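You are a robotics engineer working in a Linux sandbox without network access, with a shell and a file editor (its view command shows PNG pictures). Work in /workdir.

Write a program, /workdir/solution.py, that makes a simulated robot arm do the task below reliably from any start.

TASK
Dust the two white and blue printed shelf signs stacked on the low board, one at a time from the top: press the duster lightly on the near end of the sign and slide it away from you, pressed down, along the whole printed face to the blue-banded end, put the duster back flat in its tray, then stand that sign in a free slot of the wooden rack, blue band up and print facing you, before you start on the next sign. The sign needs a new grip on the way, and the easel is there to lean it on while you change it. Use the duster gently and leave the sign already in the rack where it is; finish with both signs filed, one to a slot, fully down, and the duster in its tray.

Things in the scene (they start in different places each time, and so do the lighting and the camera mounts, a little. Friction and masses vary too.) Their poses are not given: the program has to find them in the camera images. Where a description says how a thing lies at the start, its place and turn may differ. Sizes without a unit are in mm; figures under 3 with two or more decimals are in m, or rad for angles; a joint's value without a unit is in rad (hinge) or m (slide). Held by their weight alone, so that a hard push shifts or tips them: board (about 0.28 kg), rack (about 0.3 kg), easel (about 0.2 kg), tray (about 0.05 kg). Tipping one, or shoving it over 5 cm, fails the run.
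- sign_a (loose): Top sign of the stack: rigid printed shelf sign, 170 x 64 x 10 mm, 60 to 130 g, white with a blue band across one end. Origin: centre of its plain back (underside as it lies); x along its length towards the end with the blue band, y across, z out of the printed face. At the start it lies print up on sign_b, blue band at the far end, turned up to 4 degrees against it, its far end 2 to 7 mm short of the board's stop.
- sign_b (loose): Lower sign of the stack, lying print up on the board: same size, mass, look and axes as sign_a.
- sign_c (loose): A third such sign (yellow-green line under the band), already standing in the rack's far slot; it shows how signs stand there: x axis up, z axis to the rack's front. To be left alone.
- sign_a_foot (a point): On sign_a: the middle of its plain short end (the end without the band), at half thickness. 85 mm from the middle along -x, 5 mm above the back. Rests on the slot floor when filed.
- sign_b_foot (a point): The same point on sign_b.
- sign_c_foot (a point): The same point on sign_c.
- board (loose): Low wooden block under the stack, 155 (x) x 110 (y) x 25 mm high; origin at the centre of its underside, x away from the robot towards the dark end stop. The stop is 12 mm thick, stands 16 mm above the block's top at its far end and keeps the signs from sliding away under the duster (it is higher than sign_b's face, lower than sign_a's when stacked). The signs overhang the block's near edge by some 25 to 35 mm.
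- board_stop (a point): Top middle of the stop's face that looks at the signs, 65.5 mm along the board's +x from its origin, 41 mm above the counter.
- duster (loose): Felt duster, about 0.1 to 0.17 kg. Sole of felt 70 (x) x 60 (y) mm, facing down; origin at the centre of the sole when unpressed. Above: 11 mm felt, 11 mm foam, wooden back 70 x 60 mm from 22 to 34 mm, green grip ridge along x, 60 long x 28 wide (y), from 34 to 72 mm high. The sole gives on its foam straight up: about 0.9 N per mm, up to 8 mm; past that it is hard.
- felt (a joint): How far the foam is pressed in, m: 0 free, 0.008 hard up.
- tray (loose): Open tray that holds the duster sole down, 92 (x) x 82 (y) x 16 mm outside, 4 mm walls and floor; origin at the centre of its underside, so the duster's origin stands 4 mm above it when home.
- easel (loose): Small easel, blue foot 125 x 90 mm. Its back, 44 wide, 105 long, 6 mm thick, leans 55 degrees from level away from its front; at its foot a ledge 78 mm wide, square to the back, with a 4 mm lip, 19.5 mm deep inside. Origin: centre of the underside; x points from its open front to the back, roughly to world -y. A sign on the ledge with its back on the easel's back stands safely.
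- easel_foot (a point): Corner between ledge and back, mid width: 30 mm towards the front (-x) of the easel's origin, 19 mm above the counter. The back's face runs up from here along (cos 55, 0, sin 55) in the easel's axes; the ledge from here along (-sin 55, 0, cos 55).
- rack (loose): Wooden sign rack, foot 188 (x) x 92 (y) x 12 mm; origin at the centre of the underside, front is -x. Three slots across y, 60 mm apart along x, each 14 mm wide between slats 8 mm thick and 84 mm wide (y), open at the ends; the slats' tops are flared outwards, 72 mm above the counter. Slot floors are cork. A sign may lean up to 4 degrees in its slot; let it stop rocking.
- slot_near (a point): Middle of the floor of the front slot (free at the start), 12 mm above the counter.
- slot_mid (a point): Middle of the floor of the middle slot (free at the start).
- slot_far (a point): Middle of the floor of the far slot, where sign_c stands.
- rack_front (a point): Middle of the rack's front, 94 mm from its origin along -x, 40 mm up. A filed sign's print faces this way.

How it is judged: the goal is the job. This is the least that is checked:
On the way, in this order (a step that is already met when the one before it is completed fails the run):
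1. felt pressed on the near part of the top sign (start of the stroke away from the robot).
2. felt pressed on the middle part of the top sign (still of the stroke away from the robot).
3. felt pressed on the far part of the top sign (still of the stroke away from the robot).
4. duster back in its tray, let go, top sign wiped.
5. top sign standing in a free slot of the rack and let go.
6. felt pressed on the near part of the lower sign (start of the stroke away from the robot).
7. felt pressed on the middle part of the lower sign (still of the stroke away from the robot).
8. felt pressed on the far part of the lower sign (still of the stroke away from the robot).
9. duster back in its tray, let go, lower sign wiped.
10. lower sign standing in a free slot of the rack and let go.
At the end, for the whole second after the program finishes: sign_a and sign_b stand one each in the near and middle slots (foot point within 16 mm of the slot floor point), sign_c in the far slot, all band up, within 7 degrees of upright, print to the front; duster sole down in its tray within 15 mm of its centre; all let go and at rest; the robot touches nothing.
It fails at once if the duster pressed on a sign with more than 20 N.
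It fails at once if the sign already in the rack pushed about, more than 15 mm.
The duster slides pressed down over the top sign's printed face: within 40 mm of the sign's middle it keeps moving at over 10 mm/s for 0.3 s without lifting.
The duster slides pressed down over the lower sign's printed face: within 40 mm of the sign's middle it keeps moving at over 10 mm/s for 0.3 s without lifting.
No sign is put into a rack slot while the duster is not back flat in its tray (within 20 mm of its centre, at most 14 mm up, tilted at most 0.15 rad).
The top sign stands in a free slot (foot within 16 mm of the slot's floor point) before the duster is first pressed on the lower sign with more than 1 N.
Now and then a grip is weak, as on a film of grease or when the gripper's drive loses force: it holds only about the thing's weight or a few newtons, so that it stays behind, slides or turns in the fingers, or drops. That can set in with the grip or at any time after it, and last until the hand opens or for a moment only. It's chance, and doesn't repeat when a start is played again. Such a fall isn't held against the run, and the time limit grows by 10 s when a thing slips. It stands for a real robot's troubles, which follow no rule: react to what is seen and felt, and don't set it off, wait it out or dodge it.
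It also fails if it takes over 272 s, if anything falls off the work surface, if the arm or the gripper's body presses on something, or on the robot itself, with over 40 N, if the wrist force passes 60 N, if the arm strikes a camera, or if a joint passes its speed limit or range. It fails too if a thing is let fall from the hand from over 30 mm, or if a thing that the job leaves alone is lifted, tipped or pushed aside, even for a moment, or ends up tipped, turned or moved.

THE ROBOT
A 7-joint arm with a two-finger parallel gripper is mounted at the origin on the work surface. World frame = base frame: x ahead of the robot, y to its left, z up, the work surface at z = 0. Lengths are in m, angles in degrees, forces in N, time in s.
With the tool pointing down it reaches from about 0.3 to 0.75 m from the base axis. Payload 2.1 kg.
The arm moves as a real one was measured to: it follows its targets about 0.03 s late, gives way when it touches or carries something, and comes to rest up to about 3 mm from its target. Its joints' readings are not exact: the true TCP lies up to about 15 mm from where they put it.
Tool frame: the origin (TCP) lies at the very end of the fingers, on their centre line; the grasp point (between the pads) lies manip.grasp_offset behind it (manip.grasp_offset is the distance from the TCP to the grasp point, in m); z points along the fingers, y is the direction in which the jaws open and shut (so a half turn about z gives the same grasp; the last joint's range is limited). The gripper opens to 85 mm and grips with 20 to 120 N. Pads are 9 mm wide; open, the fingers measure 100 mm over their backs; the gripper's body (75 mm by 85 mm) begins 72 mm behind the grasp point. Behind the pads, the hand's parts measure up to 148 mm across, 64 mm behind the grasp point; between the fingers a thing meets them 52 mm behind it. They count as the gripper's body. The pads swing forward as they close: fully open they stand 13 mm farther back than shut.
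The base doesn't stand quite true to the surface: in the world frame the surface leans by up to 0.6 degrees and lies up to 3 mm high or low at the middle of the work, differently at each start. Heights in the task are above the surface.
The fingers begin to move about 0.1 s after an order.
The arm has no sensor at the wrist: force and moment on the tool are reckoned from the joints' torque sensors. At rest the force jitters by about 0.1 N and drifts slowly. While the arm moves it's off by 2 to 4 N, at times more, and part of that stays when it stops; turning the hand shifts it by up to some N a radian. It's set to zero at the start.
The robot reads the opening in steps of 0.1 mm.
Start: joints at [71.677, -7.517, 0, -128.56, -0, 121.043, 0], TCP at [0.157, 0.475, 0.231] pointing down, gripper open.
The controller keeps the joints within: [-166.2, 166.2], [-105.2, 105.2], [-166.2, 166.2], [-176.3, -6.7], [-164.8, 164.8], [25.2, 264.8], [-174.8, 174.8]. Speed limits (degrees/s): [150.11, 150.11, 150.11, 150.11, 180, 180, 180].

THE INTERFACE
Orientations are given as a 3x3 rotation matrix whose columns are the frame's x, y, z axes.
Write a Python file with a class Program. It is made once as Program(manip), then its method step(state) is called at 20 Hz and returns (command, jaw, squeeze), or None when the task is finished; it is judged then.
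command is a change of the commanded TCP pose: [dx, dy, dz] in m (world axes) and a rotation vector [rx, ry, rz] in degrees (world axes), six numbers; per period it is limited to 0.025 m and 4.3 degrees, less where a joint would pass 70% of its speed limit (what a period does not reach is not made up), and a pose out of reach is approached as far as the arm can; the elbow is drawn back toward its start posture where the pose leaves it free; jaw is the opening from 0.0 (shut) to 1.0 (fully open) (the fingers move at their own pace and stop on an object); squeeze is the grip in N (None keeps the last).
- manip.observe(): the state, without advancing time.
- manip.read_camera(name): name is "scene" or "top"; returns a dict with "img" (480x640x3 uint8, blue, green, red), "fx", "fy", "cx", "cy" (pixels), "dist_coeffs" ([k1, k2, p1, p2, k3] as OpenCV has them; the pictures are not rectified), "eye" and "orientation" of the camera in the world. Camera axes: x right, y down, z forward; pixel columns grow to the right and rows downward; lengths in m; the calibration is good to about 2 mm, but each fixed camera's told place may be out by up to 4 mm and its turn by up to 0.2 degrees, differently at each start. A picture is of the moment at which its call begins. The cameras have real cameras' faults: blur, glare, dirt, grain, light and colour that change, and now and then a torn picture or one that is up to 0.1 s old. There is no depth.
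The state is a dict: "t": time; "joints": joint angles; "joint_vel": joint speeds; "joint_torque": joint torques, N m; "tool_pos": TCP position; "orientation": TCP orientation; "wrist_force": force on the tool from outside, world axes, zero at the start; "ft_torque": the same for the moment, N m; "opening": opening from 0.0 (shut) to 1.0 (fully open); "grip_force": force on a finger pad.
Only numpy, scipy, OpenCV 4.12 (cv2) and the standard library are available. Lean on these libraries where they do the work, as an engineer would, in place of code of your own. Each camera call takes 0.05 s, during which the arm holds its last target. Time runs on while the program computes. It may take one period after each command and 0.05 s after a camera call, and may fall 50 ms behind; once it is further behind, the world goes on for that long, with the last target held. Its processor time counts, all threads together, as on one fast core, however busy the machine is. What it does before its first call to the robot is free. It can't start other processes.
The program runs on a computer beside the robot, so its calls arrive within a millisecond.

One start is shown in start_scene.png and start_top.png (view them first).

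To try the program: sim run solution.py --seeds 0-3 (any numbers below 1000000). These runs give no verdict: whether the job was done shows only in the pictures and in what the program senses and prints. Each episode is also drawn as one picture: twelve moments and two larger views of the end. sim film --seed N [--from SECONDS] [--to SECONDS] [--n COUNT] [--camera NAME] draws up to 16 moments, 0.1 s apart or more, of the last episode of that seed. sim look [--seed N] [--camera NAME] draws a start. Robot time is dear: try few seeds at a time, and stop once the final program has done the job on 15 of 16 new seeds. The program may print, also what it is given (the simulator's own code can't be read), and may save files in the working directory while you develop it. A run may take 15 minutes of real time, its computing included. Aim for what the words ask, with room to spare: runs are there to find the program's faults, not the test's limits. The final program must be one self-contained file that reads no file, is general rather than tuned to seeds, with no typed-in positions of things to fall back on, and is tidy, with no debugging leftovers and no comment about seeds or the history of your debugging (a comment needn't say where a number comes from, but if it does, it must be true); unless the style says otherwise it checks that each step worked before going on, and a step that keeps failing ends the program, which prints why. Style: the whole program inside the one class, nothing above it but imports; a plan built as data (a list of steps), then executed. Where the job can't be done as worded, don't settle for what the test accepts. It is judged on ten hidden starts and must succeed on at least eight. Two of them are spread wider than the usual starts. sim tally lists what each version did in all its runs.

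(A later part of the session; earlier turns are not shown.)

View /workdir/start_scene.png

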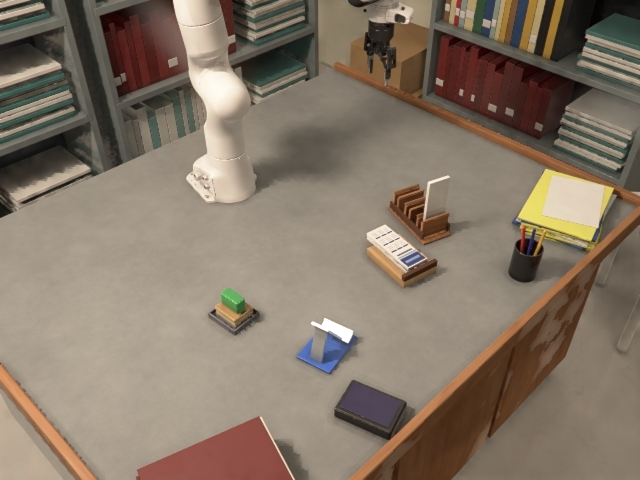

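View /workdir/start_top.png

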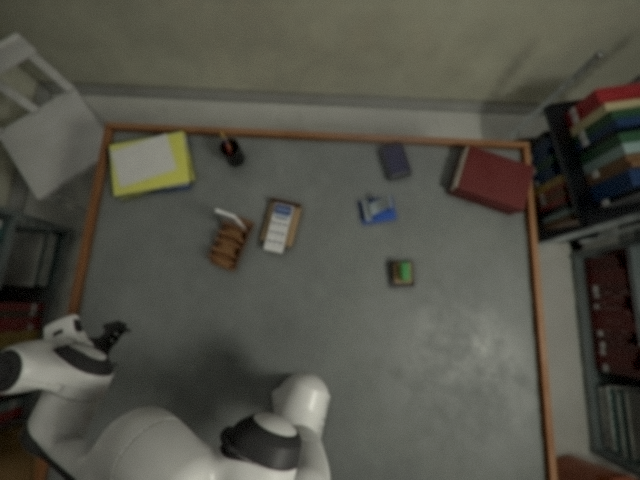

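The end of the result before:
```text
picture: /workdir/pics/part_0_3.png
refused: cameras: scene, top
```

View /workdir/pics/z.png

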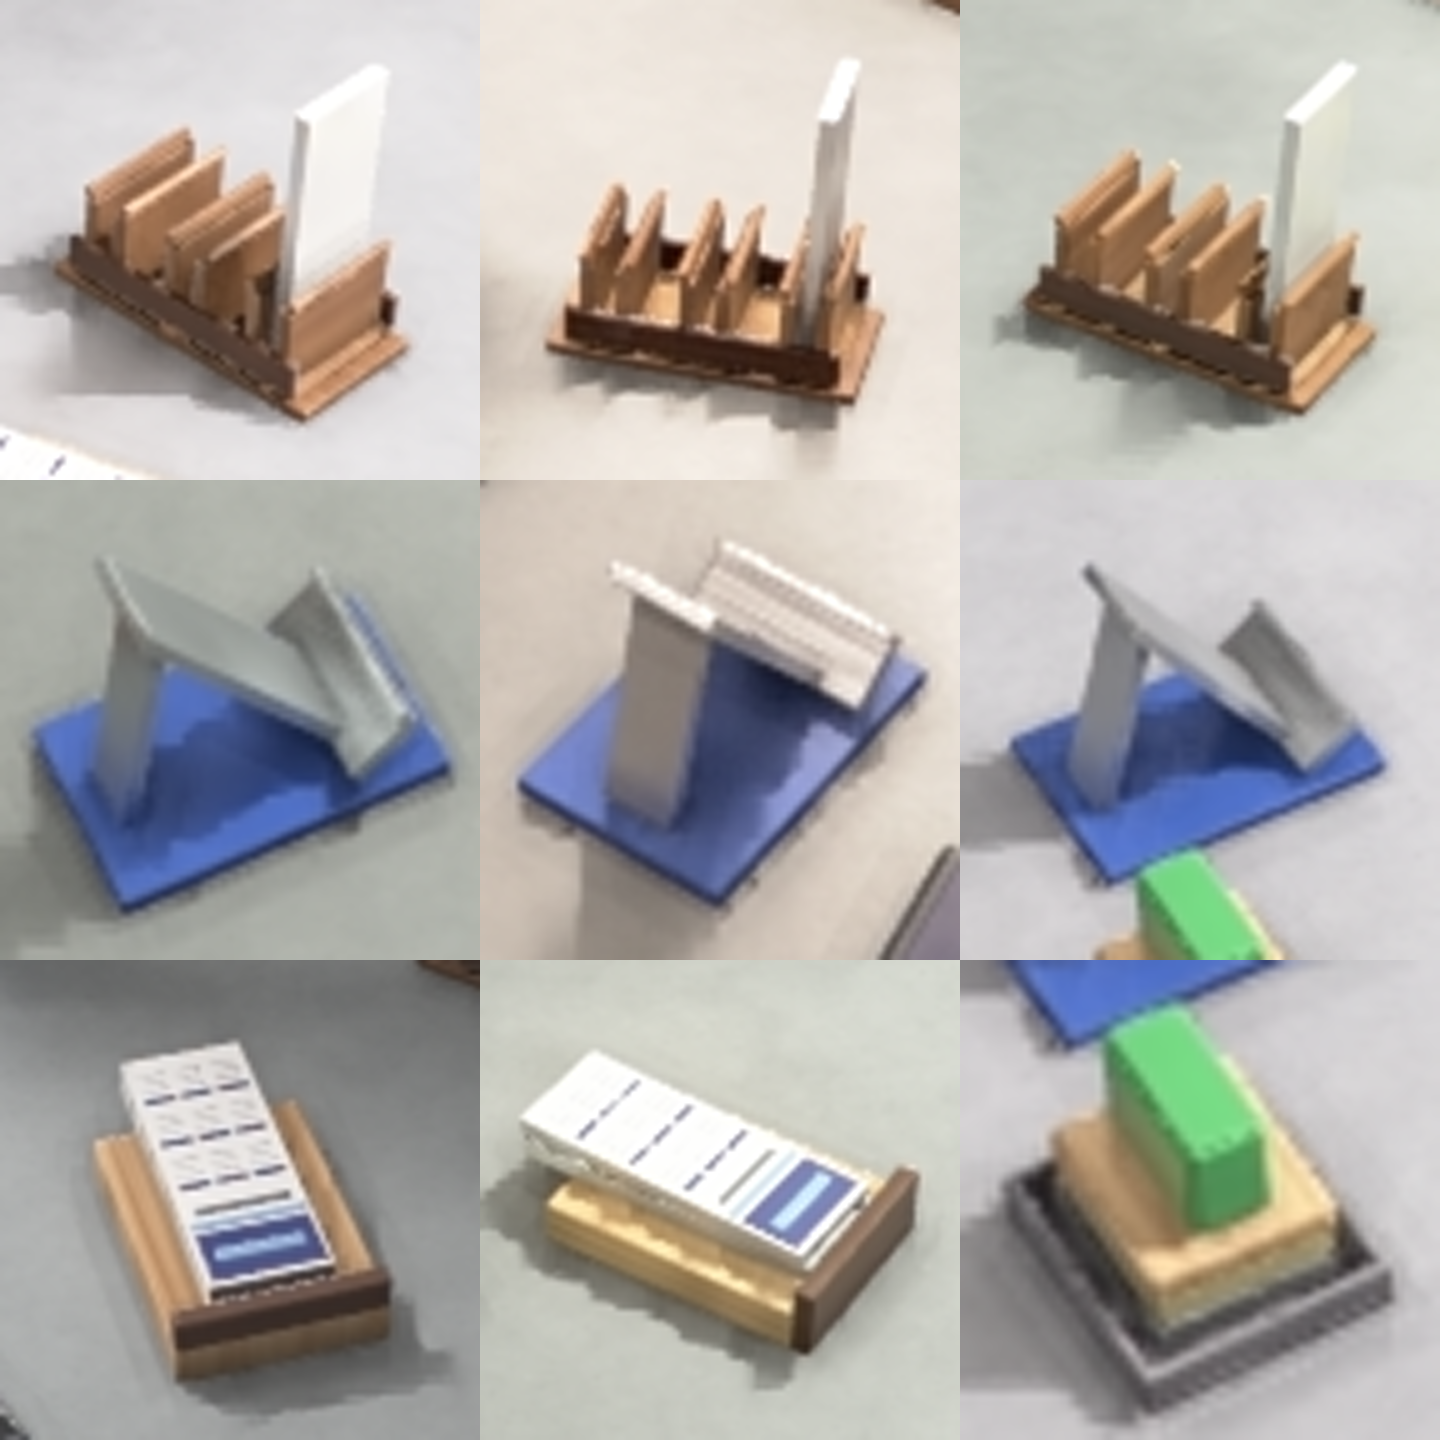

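```bash
cd /workdir; cat > dev/probe.py <<'E'
import numpy as np, pickle, time
from scipy.spatial.transform import Rotation as Ro
class Program:
    def __init__(s, manip):
        s.m=manip; s.g=s.run(); s.jaw=0.; s.log=[]; s.pics=[]; s.tag=''
    def step(s, st):
        s.st=st
        try: c=next(s.g)
        except StopIteration:
            n='data/probe_%d.pkl'%time.time_ns(); pickle.dump((s.log,s.pics),open(n,'wb')); print(n); return None
        s.log.append((s.tag,st,c))
        return c,s.jaw,40
    def wait(s,n):
        for i in range(n): yield np.zeros(6)
    def move(s,p,R,v=.25):
        d=np.array(p)-s.st['tool_pos']; r=Ro.from_matrix(R@s.st['orientation'].T).as_rotvec(degrees=True)
        n=int(max(np.linalg.norm(d)/v*1.57,np.linalg.norm(r)/70*1.57,.4)*20)
        for k in np.diff((1-np.cos(np.linspace(0,np.pi,n+1)))/2): yield np.r_[d,r]*k
        yield from s.wait(6)
    def snap(s):
        s.pics.append({'scene':[s.m.read_camera('scene') for i in range(3)],'top':[s.m.read_camera('top') for i in range(3)],'st':s.st})
    def run(s):
        D=lambda y,t=0:Ro.from_euler('ZYX',[y,t,180],degrees=True).as_matrix()
        s.snap()
        for (x,y),v in (((.33,.2),.01),((.38,-.1),.02),((.33,-.35),.015)):
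            s.tag='move'; s.jaw=0
            yield from s.move([x,y,.2],D(-45)); s.snap()
            yield from s.move([x,y,.03],D(-45)); s.snap()
            s.tag='touch'; F=[]
            for i in range(200):
                yield np.r_[0,0,-v/20,0,0,0]
                F.append(s.st['wrist_force'][2])
                if F[-1]-F[0]>12: break
            yield from s.wait(8)
            s.tag='up'
            yield from s.move([x,y,.03],D(-45))
            s.jaw=1; yield from s.wait(20); s.snap()
        s.tag='look'
        s.jaw=.4; yield from s.wait(20); s.snap()
        s.jaw=1
        for yw in (0,45):
            yield from s.move([x,y,.05],D(yw)); s.snap()
        s.jaw=0; yield from s.wait(20); s.snap()
        yield from s.move([.55,-.4,.3],D(-40,0)); s.snap()
        s.jaw=1; yield from s.wait(20); s.snap()
        yield from s.move([.55,0,.12],D(0,0)); s.snap()
E
sim run dev/probe.py --seeds 2; mv data/probe_*.pkl data/p2.pkl
cat > dev/pa.py <<'E'
import pickle,numpy as np,cv2
np.set_printoptions(precision=2,suppress=True,linewidth=200)
log,pics=pickle.load(open('data/p2.pkl','rb'))
def fk(q):
    T=np.eye(4)
    for a,d,al,t in zip([0,0,0,.0825,-.0825,0,.088],[.333,0,.316,0,.384,0,0],np.radians([0,-90,90,90,-90,90,90]),np.radians(q)):
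        c,s,ca,sa=np.cos(t),np.sin(t),np.cos(al),np.sin(al)
        T=T@np.array([[c,-s,0,a],[s*ca,c*ca,-sa,-d*sa],[s*sa,c*sa,ca,d*ca],[0,0,0,1]])
    return T
for i in (0,200,600):
    st=log[i][1];T=fk(st['joints']);print(T[:3,:3].T@(st['tool_pos']-T[:3,3])*1000,(T[:3,:3].T@st['orientation']).ravel())
cmd=log[0][1]['tool_pos'].copy()
for i,(tag,st,c) in enumerate(log):
    if (tag=='touch' and i%2==0) or (i%12==0 and i<400): print(tag,'%.2f'%st['t'],st['tool_pos']*1000,(st['tool_pos']-cmd)*1000,st['wrist_force'],st['ft_torque'],'%.3f %.1f'%(st['opening'],st['grip_force']))
    cmd+=c[:3]
for cam in('scene','top'):
  T=[]
  for p in pics[1:]:
    c=p[cam][0];v=c['orientation'].T@(p['st']['tool_pos']+[0,0,.06]-c['eye']);u=v[:2]/v[2]*c['fx']+[c['cx'],c['cy']]
    im=np.mean([f['img'] for f in p[cam]],0).astype(np.uint8)
    T.append(cv2.resize(cv2.getRectSubPix(im,(90,90),tuple(np.round(u)+.5)),None,fx=4,fy=4,interpolation=cv2.INTER_CUBIC))
  cv2.imwrite(f'pics/g_{cam}.png',np.vstack([np.hstack(T[i:i+4]) for i in range(0,16,4)]))
E
python3 dev/pa.py
```

View /workdir/pics/g_scene.png

View /workdir/pics/g_top.png

```text
seed 2: stopped at 41.30 s: the program stopped with an error, or used up its computing time (41.3 s)
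  peaks (forces smoothed over 0.04 s; joint_speed as a share of its limit): {'wrist_N': 16.18, 'joint_speed': 0.39}
  printed:
    Traceback (most recent call last):
      File "/workdir/dev/probe.py", line 8, in step
        try: c=next(s.g)
               ~~~~^^^^^
    StopIteration
    
    During handling of the above exception, another exception occurred:
    
    Traceback (most recent call last):
      File "/workdir/dev/probe.py", line 10, in step
        n='data/probe_%d.pkl'%time.time_ns(); pickle.dump((s.log,s.pics),open(n,'wb')); print(n); return None
                                              ~~~~~~~~~~~^^^^^^^^^^^^^^^^^^^^^^^^^^^^^
    OSError: [Errno 27] File too large
seed 2 drawn, picture: /workdir/pics/film_17_2.png
1 run
Traceback (most recent call last):
  File "/workdir/dev/pa.py", line 3, in <module>
    log,pics=pickle.load(open('data/p2.pkl','rb'))
             ~~~~~~~~~~~^^^^^^^^^^^^^^^^^^^^^^^^^^
_pickle.UnpicklingError: pickle data was truncated
```

```text
The path /workdir/pics/g_scene.png does not exist. Please provide a valid path.
```

```text
The path /workdir/pics/g_top.png does not exist. Please provide a valid path.
```

```bash
cd /workdir; ls -la data/p2.pkl; python3 - <<'E'
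t=open('dev/probe.py').read()
t=t.replace("""        s.pics.append({'scene':[s.m.read_camera('scene') for i in range(3)],'top':[s.m.read_camera('top') for i in range(3)],'st':s.st})""",
"""        d={'st':s.st}
        for c in ('scene','top'):
            f=[s.m.read_camera(c) for i in range(3)]
            a,b,e=[x['img'] for x in f]
            f[0]['img']=np.maximum(np.minimum(a,b),np.minimum(np.maximum(a,b),e)); d[c]=f[:1]
        s.pics.append(d)""")
open('dev/probe.py','w').write(t)
E
sim run dev/probe.py --seeds 2; mv data/probe_*.pkl data/p2.pkl; python3 dev/pa.py
```

View /workdir/pics/g_scene.png

View /workdir/pics/g_top.png

View /workdir/pics/film_17_2.png

```text
-rw-r--r-- 1 agent agent 67108864 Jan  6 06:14 data/p2.pkl
seed 2: ran (42.6 s)
  peaks (forces smoothed over 0.04 s; joint_speed as a share of its limit): {'wrist_N': 16.18, 'joint_speed': 0.39}
  printed:
    data/probe_1799216131148298995.pkl
seed 2 drawn, picture: /workdir/pics/film_18_2.png
1 run
[  0.    -0.   298.43] [ 1.  0.  0. -0.  1. -0. -0.  0.  1.]
[ -0.    -0.   298.43] [ 1. -0. -0.  0.  1. -0.  0.  0.  1.]
[  0.     0.   298.43] [ 1. -0.  0.  0.  1. -0. -0.  0.  1.]
move 0.00 [156.84 473.64 230.7 ] [0. 0. 0.] [0. 0. 0.] [ 0.    0.01 -0.  ] 1.000 0.0
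move 0.90 [176.58 443.39 227.57] [-2.04  4.16  0.73] [-1.46 -0.21 -0.4 ] [ 0.08  0.01 -0.09] 0.140 0.0
move 1.50 [230.35 358.76 218.27] [-2.63  5.45  1.06] [-0.97 -1.64 -0.59] [ 0.15 -0.03 -0.11] 0.000 0.0
move 2.10 [290.34 263.75 207.57] [-2.26  4.65  0.94] [-2.36 -1.44 -0.67] [ 0.16 -0.17 -0.13] 0.000 0.0
move 2.70 [326.72 206.31 201.16] [-0.76  2.33  0.72] [-1.53 -1.74  1.28] [ 0.04 -0.09 -0.  ] 0.000 0.0
move 3.60 [329.98 200.48 199.99] [-0.02  0.5   3.78] [-0.52 -1.14  1.65] [ 0.09 -0.05  0.05] 0.000 0.0
move 4.20 [328.56 199.19  79.  ] [-1.38 -0.26  7.08] [-3.37 -0.12  1.33] [-0.01 -0.1  -0.16] 0.000 0.0
move 4.80 [330.96 200.49  29.79] [1.03 1.21 0.57] [-0.23 -0.19  1.3 ] [-0.01  0.01 -0.01] 0.000 0.0
touch 5.20 [330.82 200.39  29.72] [0.89 1.12 1.  ] [-0.1   0.06  1.39] [-0.   -0.01  0.01] 0.000 0.0
touch 5.30 [330.47 200.23  29.47] [0.54 0.95 1.75] [-0.31  0.09  1.54] [-0.02  0.01 -0.  ] 0.000 0.0
touch 5.40 [329.85 199.84  28.55] [-0.08  0.56  1.83] [-0.84 -0.    1.93] [-0.03  0.01 -0.05] 0.000 0.0
touch 5.50 [329.76 199.79  27.38] [-0.17  0.51  1.66] [-1.22 -0.09  1.83] [-0.04 -0.03 -0.06] 0.000 0.0
touch 5.60 [329.82 199.82  26.3 ] [-0.11  0.54  1.58] [-1.31  0.1   1.67] [-0.01 -0.02 -0.08] 0.000 0.0
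touch 5.70 [329.77 199.81  25.33] [-0.15  0.53  1.61] [-1.2  -0.16  2.22] [-0.04 -0.01 -0.05] 0.000 0.0
touch 5.80 [329.77 199.79  24.38] [-0.16  0.51  1.66] [-1.41 -0.4   2.41] [-0.03  0.   -0.05] 0.000 0.0
touch 5.90 [329.72 199.77  23.35] [-0.2   0.49  1.63] [-1.83 -0.05  2.38] [-0.05 -0.01 -0.09] 0.000 0.0
touch 6.00 [329.68 199.74  22.32] [-0.25  0.46  1.6 ] [-1.67 -0.08  2.32] [-0.05  0.   -0.08] 0.000 0.0
touch 6.10 [329.68 199.75  21.33] [-0.25  0.47  1.6 ] [-1.57  0.32  2.  ] [-0.04 -0.03 -0.09] 0.000 0.0
touch 6.20 [329.63 199.71  20.32] [-0.3   0.43  1.6 ] [-1.15  0.04  1.99] [-0.05 -0.02 -0.07] 0.000 0.0
touch 6.30 [329.58 199.68  19.3 ] [-0.35  0.4   1.58] [-0.63 -0.81  1.57] [ 0.02 -0.01  0.01] 0.000 0.0
touch 6.40 [329.58 199.67  18.31] [-0.35  0.39  1.59] [-0.98 -0.83  1.57] [ 0.01 -0.03 -0.  ] 0.000 0.0
touch 6.50 [329.51 199.64  17.29] [-0.42  0.36  1.57] [-1.73 -1.02  0.97] [ 0.04 -0.08 -0.03] 0.000 0.0
touch 6.60 [329.48 199.61  16.28] [-0.45  0.33  1.56] [-1.97 -0.99  1.08] [ 0.04 -0.08 -0.04] 0.000 0.0
touch 6.70 [329.43 199.58  15.27] [-0.5   0.31  1.55] [-1.5  -0.97  0.93] [ 0.06 -0.09 -0.02] 0.000 0.0
touch 6.80 [329.38 199.55  14.26] [-0.55  0.27  1.53] [-0.98 -0.94  0.58] [ 0.06 -0.08  0.01] 0.000 0.0
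touch 6.90 [329.38 199.57  13.27] [-0.55  0.29  1.55] [-1.15 -0.61  0.82] [ 0.06 -0.08 -0.01] 0.000 0.0
touch 7.00 [329.4  199.57  12.27] [-0.53  0.29  1.55] [-1.33 -0.68  1.11] [ 0.02 -0.07 -0.02] 0.000 0.0
touch 7.10 [329.41 199.58  11.28] [-0.52  0.3   1.56] [-1.85 -0.98  0.97] [ 0.06 -0.1  -0.02] 0.000 0.0
touch 7.20 [329.4  199.56  10.27] [-0.53  0.29  1.55] [-2.26 -0.61  1.31] [ 0.03 -0.11 -0.09] 0.000 0.0
touch 7.30 [329.4  199.56   9.28] [-0.53  0.29  1.55] [-2.37 -0.67  1.28] [ 0.03 -0.11 -0.08] 0.000 0.0
touch 7.40 [329.42 199.58   8.29] [-0.51  0.3   1.57] [-2.41  0.03  1.18] [ 0.   -0.11 -0.12] 0.000 0.0
touch 7.50 [329.41 199.56   7.28] [-0.52  0.29  1.56] [-2.66 -0.04  0.9 ] [ 0.02 -0.13 -0.12] 0.000 0.0
touch 7.60 [329.4  199.57   6.28] [-0.52  0.3   1.56] [-2.65 -0.21  1.06] [ 0.02 -0.12 -0.1 ] 0.000 0.0
touch 7.70 [329.41 199.57   5.29] [-0.51  0.29  1.57] [-2.51 -0.44  0.3 ] [ 0.09 -0.16 -0.09] 0.000 0.0
touch 7.80 [329.41 199.57   4.3 ] [-0.51  0.3   1.57] [-2.65 -0.24  0.14] [ 0.07 -0.17 -0.12] 0.000 0.0
touch 7.90 [329.42 199.58   3.3 ] [-0.51  0.3   1.58] [-2.79 -0.59 -0.03] [ 0.09 -0.17 -0.1 ] 0.000 0.0
touch 8.00 [329.56 199.67   2.96] [-0.36  0.4   2.24] [-5.12 -2.5   6.18] [-0.36  0.67 -0.07] -0.000 2.8
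touch 8.10 [329.53 199.66   2.93] [-0.39  0.38  3.2 ] [-5.27 -2.69  8.58] [-0.46  0.73 -0.07] -0.000 4.0
touch 8.20 [329.52 199.64   2.88] [-0.41  0.36  4.16] [-5.55 -2.79 11.64] [-0.53  0.81 -0.06] -0.000 5.6
touch 8.30 [329.5  199.64   2.84] [-0.43  0.36  5.12] [-6.47 -3.26 15.05] [-0.72  1.05 -0.08] -0.000 7.3
touch 8.40 [329.48 199.64   2.83] [-0.44  0.36  5.11] [-6.47 -3.36 15.07] [-0.71  1.06 -0.08] -0.000 7.4
touch 8.50 [329.48 199.63   2.82] [-0.45  0.36  5.1 ] [-6.4  -3.39 14.98] [-0.7   1.08 -0.06] -0.000 7.4
touch 8.60 [329.49 199.65   2.84] [-0.44  0.38  5.12] [-6.45 -3.52 15.11] [-0.71  1.07 -0.06] -0.000 7.4
up 8.70 [329.5  199.64   2.84] [-0.43  0.37  5.11] [-6.44 -3.57 15.12] [-0.7   1.07 -0.08] -0.000 7.4
up 9.30 [329.92 199.96  25.45] [-0.51  0.33  0.56] [-2.02 -1.56 -1.23] [ 0.14 -0.16 -0.01] 0.000 0.0
up 9.90 [330.56 200.32  25.07] [0.13 0.69 0.18] [-2.33 -1.31  0.16] [ 0.12 -0.18 -0.04] 0.684 0.0
move 10.80 [330.84 200.08  25.22] [ 0.16  1.98 -0.56] [-2.47 -1.34 -0.16] [ 0.15 -0.15 -0.01] 1.000 0.0
move 11.40 [342.53 138.37  61.89] [ 0.75  7.71 -3.17] [-2.6  -0.07 -0.16] [ 0.11 -0.18 -0.1 ] 0.002 0.0
move 12.00 [362.15  14.82 133.71] [ 0.03  7.64 -3.29] [-0.66 -1.27  0.11] [ 0.12 -0.12  0.04] 0.000 0.0
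move 12.60 [377.58 -83.02 191.  ] [-0.06  4.08 -0.92] [-2.25 -1.77 -1.24] [ 0.14 -0.25 -0.03] 0.000 0.0
move 13.20 [379.8  -99.51 200.21] [-0.08  1.16  0.38] [-2.72 -1.35 -0.09] [ 0.11 -0.18 -0.04] 0.000 0.0
move 14.10 [378.01 -99.6  104.1 ] [-1.99  1.37  8.32] [-1.31 -0.71  0.46] [ 0.08 -0.12 -0.04] 0.000 0.0
move 14.70 [ 380.77 -100.32   29.69] [0.7  0.84 0.08] [-1.05 -0.98 -0.17] [ 0.11 -0.17  0.  ] 0.000 0.0
touch 15.20 [ 380.66 -100.28   30.03] [0.59 0.87 1.41] [-1.37 -0.73 -0.63] [ 0.12 -0.2  -0.03] 0.000 0.0
touch 15.30 [379.87 -99.98  29.06] [-0.21  1.18  2.44] [-0.95 -0.39 -0.5 ] [ 0.1  -0.17 -0.02] 0.000 0.0
touch 15.40 [379.4  -99.92  26.71] [-0.67  1.24  2.1 ] [-0.45 -0.5   0.43] [ 0.06 -0.08  0.01] 0.000 0.0
touch 15.50 [379.5  -99.97  24.22] [-0.58  1.19  1.6 ] [-1.17  0.27  1.13] [-0.01 -0.07 -0.07] 0.000 0.0
touch 15.60 [379.44 -99.9   22.23] [-0.64  1.26  1.61] [-1.76  0.3   1.21] [-0.02 -0.08 -0.1 ] 0.000 0.0
touch 15.70 [379.41 -99.89  20.48] [-0.66  1.27  1.86] [-1.43 -0.3   1.17] [ 0.02 -0.09 -0.05] 0.000 0.0
touch 15.80 [379.3  -99.89  18.47] [-0.78  1.27  1.85] [-2.02  0.2   0.65] [ 0.03 -0.13 -0.11] 0.000 0.0
touch 15.90 [379.18 -99.85  16.32] [-0.89  1.3   1.7 ] [-2.07  0.96  0.98] [-0.04 -0.12 -0.15] 0.000 0.0
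touch 16.00 [379.11 -99.82  14.29] [-0.97  1.34  1.67] [-2.37  0.32  1.77] [-0.05 -0.07 -0.12] 0.000 0.0
touch 16.10 [379.05 -99.81  12.34] [-1.03  1.35  1.72] [-2.44  0.56  1.81] [-0.05 -0.08 -0.16] 0.000 0.0
touch 16.20 [379.07 -99.81  10.36] [-1.01  1.35  1.74] [-1.71  0.21  1.68] [-0.03 -0.06 -0.09] 0.000 0.0
touch 16.30 [379.08 -99.82   8.34] [-1.    1.34  1.72] [-1.3  -0.41  1.11] [ 0.04 -0.08 -0.04] 0.000 0.0
touch 16.40 [379.07 -99.81   6.33] [-1.01  1.35  1.71] [-1.28 -0.42  0.42] [ 0.05 -0.11 -0.04] 0.000 0.0
touch 16.50 [379.08 -99.82   4.35] [-1.    1.34  1.74] [-0.57 -0.22  0.62] [ 0.04 -0.08 -0.03] 0.000 0.0
touch 16.60 [379.07 -99.82   2.35] [-1.01  1.34  1.74] [-1.68  0.03  0.83] [ 0.02 -0.11 -0.09] 0.000 0.0
touch 16.70 [379.26 -99.74   1.04] [-0.82  1.42  2.42] [-5.92 -1.32  7.19] [-0.39  1.26 -0.02] -0.000 3.2
touch 16.80 [379.15 -99.78   0.96] [-0.92  1.38  4.34] [-5.23  0.59 11.88] [ 0.55  1.   -0.03] -0.000 5.8
touch 16.90 [379.15 -99.77   0.94] [-0.93  1.39  4.33] [-5.77 -0.38 13.  ] [ 0.25  1.15 -0.02] -0.000 6.4
touch 17.00 [379.14 -99.77   0.93] [-0.94  1.39  4.31] [-5.89 -0.43 13.7 ] [ 0.31  1.21 -0.  ] -0.000 6.8
touch 17.10 [379.14 -99.78   0.92] [-0.93  1.38  4.31] [-6.21 -0.32 14.33] [ 0.28  1.29 -0.01] -0.000 7.2
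up 17.40 [ 381.19 -100.16    4.43] [ 0.68  1.11 -6.73] [-1.98 -0.88 -2.74] [ 0.14 -0.23 -0.03] 0.000 0.0
up 18.00 [380.89 -99.94  25.71] [-0.04  1.44  0.01] [-1.96 -1.02  0.09] [ 0.08 -0.17 -0.04] 0.000 0.0
up 18.60 [380.9  -99.93  25.72] [-0.04  1.45  0.02] [-1.95 -0.7   0.22] [ 0.07 -0.16 -0.07] 0.998 0.0
move 19.50 [ 379.49 -110.74   32.94] [ 1.62  5.72 -3.26] [-1.02  0.64 -1.43] [ 0.15 -0.18 -0.06] 0.667 0.0
move 20.10 [ 359.81 -209.04  101.48] [ 2.22  7.06 -4.17] [-3.12 -0.5  -0.86] [ 0.15 -0.25 -0.12] 0.000 0.0
move 20.70 [ 335.9  -320.16  180.2 ] [ 0.5   4.95 -1.41] [-1.32 -1.07 -0.13] [ 0.09 -0.15  0.  ] 0.000 0.0
move 21.30 [ 330.2  -349.91  200.18] [0.17 1.58 0.19] [-1.79  1.02 -0.94] [ 0.08 -0.22 -0.13] 0.000 0.0
move 22.20 [ 328.72 -349.05  128.98] [-1.34  2.35  7.76] [-2.27  1.04  1.  ] [-0.02 -0.12 -0.16] 0.000 0.0
touch 23.40 [ 330.85 -350.12   29.94] [0.76 1.18 0.97] [-2.12 -1.16  1.2 ] [ 0.02 -0.11 -0.04] 0.000 0.0
touch 23.50 [ 330.64 -349.55   29.29] [0.55 1.75 1.82] [-2.52 -1.75  1.85] [ 0.03 -0.09 -0.02] 0.000 0.0
touch 23.60 [ 330.06 -348.96   27.57] [-0.04  2.34  1.6 ] [-2.47 -1.36  1.25] [ 0.05 -0.08 -0.03] 0.000 0.0
touch 23.70 [ 330.11 -349.11   25.8 ] [0.02 2.19 1.34] [-2.37 -1.16  1.43] [ 0.03 -0.1  -0.04] 0.000 0.0
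touch 23.80 [ 330.13 -349.07   24.29] [0.04 2.23 1.32] [-2.66 -1.67  1.69] [ 0.03 -0.11 -0.04] 0.000 0.0
touch 23.90 [ 330.11 -349.05   22.92] [0.02 2.25 1.45] [-2.43 -1.32  2.43] [-0.02 -0.04 -0.04] 0.000 0.0
touch 24.00 [ 330.03 -349.06   21.43] [-0.06  2.24  1.47] [-2.02 -0.75  1.9 ] [-0.02 -0.05 -0.06] 0.000 0.0
touch 24.10 [ 330.01 -349.02   19.87] [-0.08  2.28  1.4 ] [-1.96 -0.89  2.18] [-0.03 -0.02 -0.06] 0.000 0.0
touch 24.20 [ 329.97 -349.     18.34] [-0.12  2.3   1.37] [-1.44 -0.83  1.99] [-0.03 -0.02 -0.03] 0.000 0.0
touch 24.30 [ 329.91 -348.98   16.85] [-0.18  2.32  1.39] [-1.52 -0.99  1.99] [-0.01 -0.03 -0.02] 0.000 0.0
touch 24.40 [ 329.85 -348.94   15.35] [-0.24  2.36  1.39] [-1.36 -1.51  1.51] [ 0.01 -0.04  0.02] 0.000 0.0
touch 24.50 [ 329.8  -348.9    13.83] [-0.29  2.4   1.36] [-1.24 -1.21  1.34] [ 0.03 -0.06  0.01] 0.000 0.0
touch 24.60 [ 329.73 -348.87   12.31] [-0.36  2.43  1.34] [-1.16 -1.27  1.92] [ 0.01 -0.01  0.02] 0.000 0.0
touch 24.70 [ 329.69 -348.82   10.8 ] [-0.4   2.48  1.34] [-1.03 -1.79  1.46] [ 0.04 -0.02  0.04] 0.000 0.0
touch 24.80 [ 329.67 -348.81    9.31] [-0.42  2.49  1.35] [-1.69 -1.87  1.55] [ 0.05 -0.06  0.05] 0.000 0.0
touch 24.90 [ 329.69 -348.83    7.83] [-0.4   2.47  1.36] [-1.22 -2.21  1.94] [ 0.04 -0.01  0.08] 0.000 0.0
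touch 25.00 [ 329.69 -348.84    6.33] [-0.4   2.46  1.37] [-1.16 -1.98  1.58] [ 0.05 -0.03  0.06] 0.000 0.0
touch 25.10 [ 329.67 -348.85    4.82] [-0.43  2.45  1.35] [-1.13 -1.51  1.12] [ 0.05 -0.07  0.03] 0.000 0.0
touch 25.20 [ 329.67 -348.86    3.33] [-0.42  2.44  1.37] [-1.18 -1.58  0.19] [ 0.09 -0.12  0.05] 0.000 0.0
touch 25.30 [ 329.66 -348.86    1.84] [-0.44  2.44  1.37] [-1.27 -1.28 -0.4 ] [ 0.11 -0.14  0.02] 0.000 0.0
touch 25.40 [ 329.66 -348.88    0.35] [-0.43  2.42  1.38] [-1.56 -1.55 -0.1 ] [ 0.12 -0.16  0.01] 0.000 0.0
touch 25.50 [ 329.78 -349.01   -0.17] [-0.31  2.29  2.36] [-3.91  0.41  8.85] [ 0.61  0.35 -0.03] 0.000 4.7
touch 25.60 [ 329.77 -349.     -0.2 ] [-0.33  2.3   3.83] [-4.19  0.54  9.06] [ 0.75  0.49 -0.01] 0.000 4.4
touch 25.70 [ 329.74 -348.95   -0.27] [-0.36  2.35  5.27] [-4.89  1.21 12.28] [ 0.89  0.66 -0.  ] 0.000 6.0
touch 25.80 [ 329.7  -348.94   -0.31] [-0.39  2.36  5.97] [-4.95  1.49 14.41] [ 0.97  0.77 -0.01] 0.000 7.0
touch 25.90 [ 329.7  -348.95   -0.31] [-0.39  2.35  5.97] [-5.06  1.47 14.86] [1.03 0.81 0.  ] 0.000 7.3
touch 26.00 [ 329.7  -348.94   -0.32] [-0.39  2.36  5.96] [-5.19  1.76 15.3 ] [ 1.06  0.86 -0.01] 0.000 7.5
touch 26.10 [ 329.72 -348.96   -0.31] [-0.38  2.34  5.97] [-5.29  1.79 15.65] [ 1.1   0.88 -0.  ] 0.000 7.6
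```

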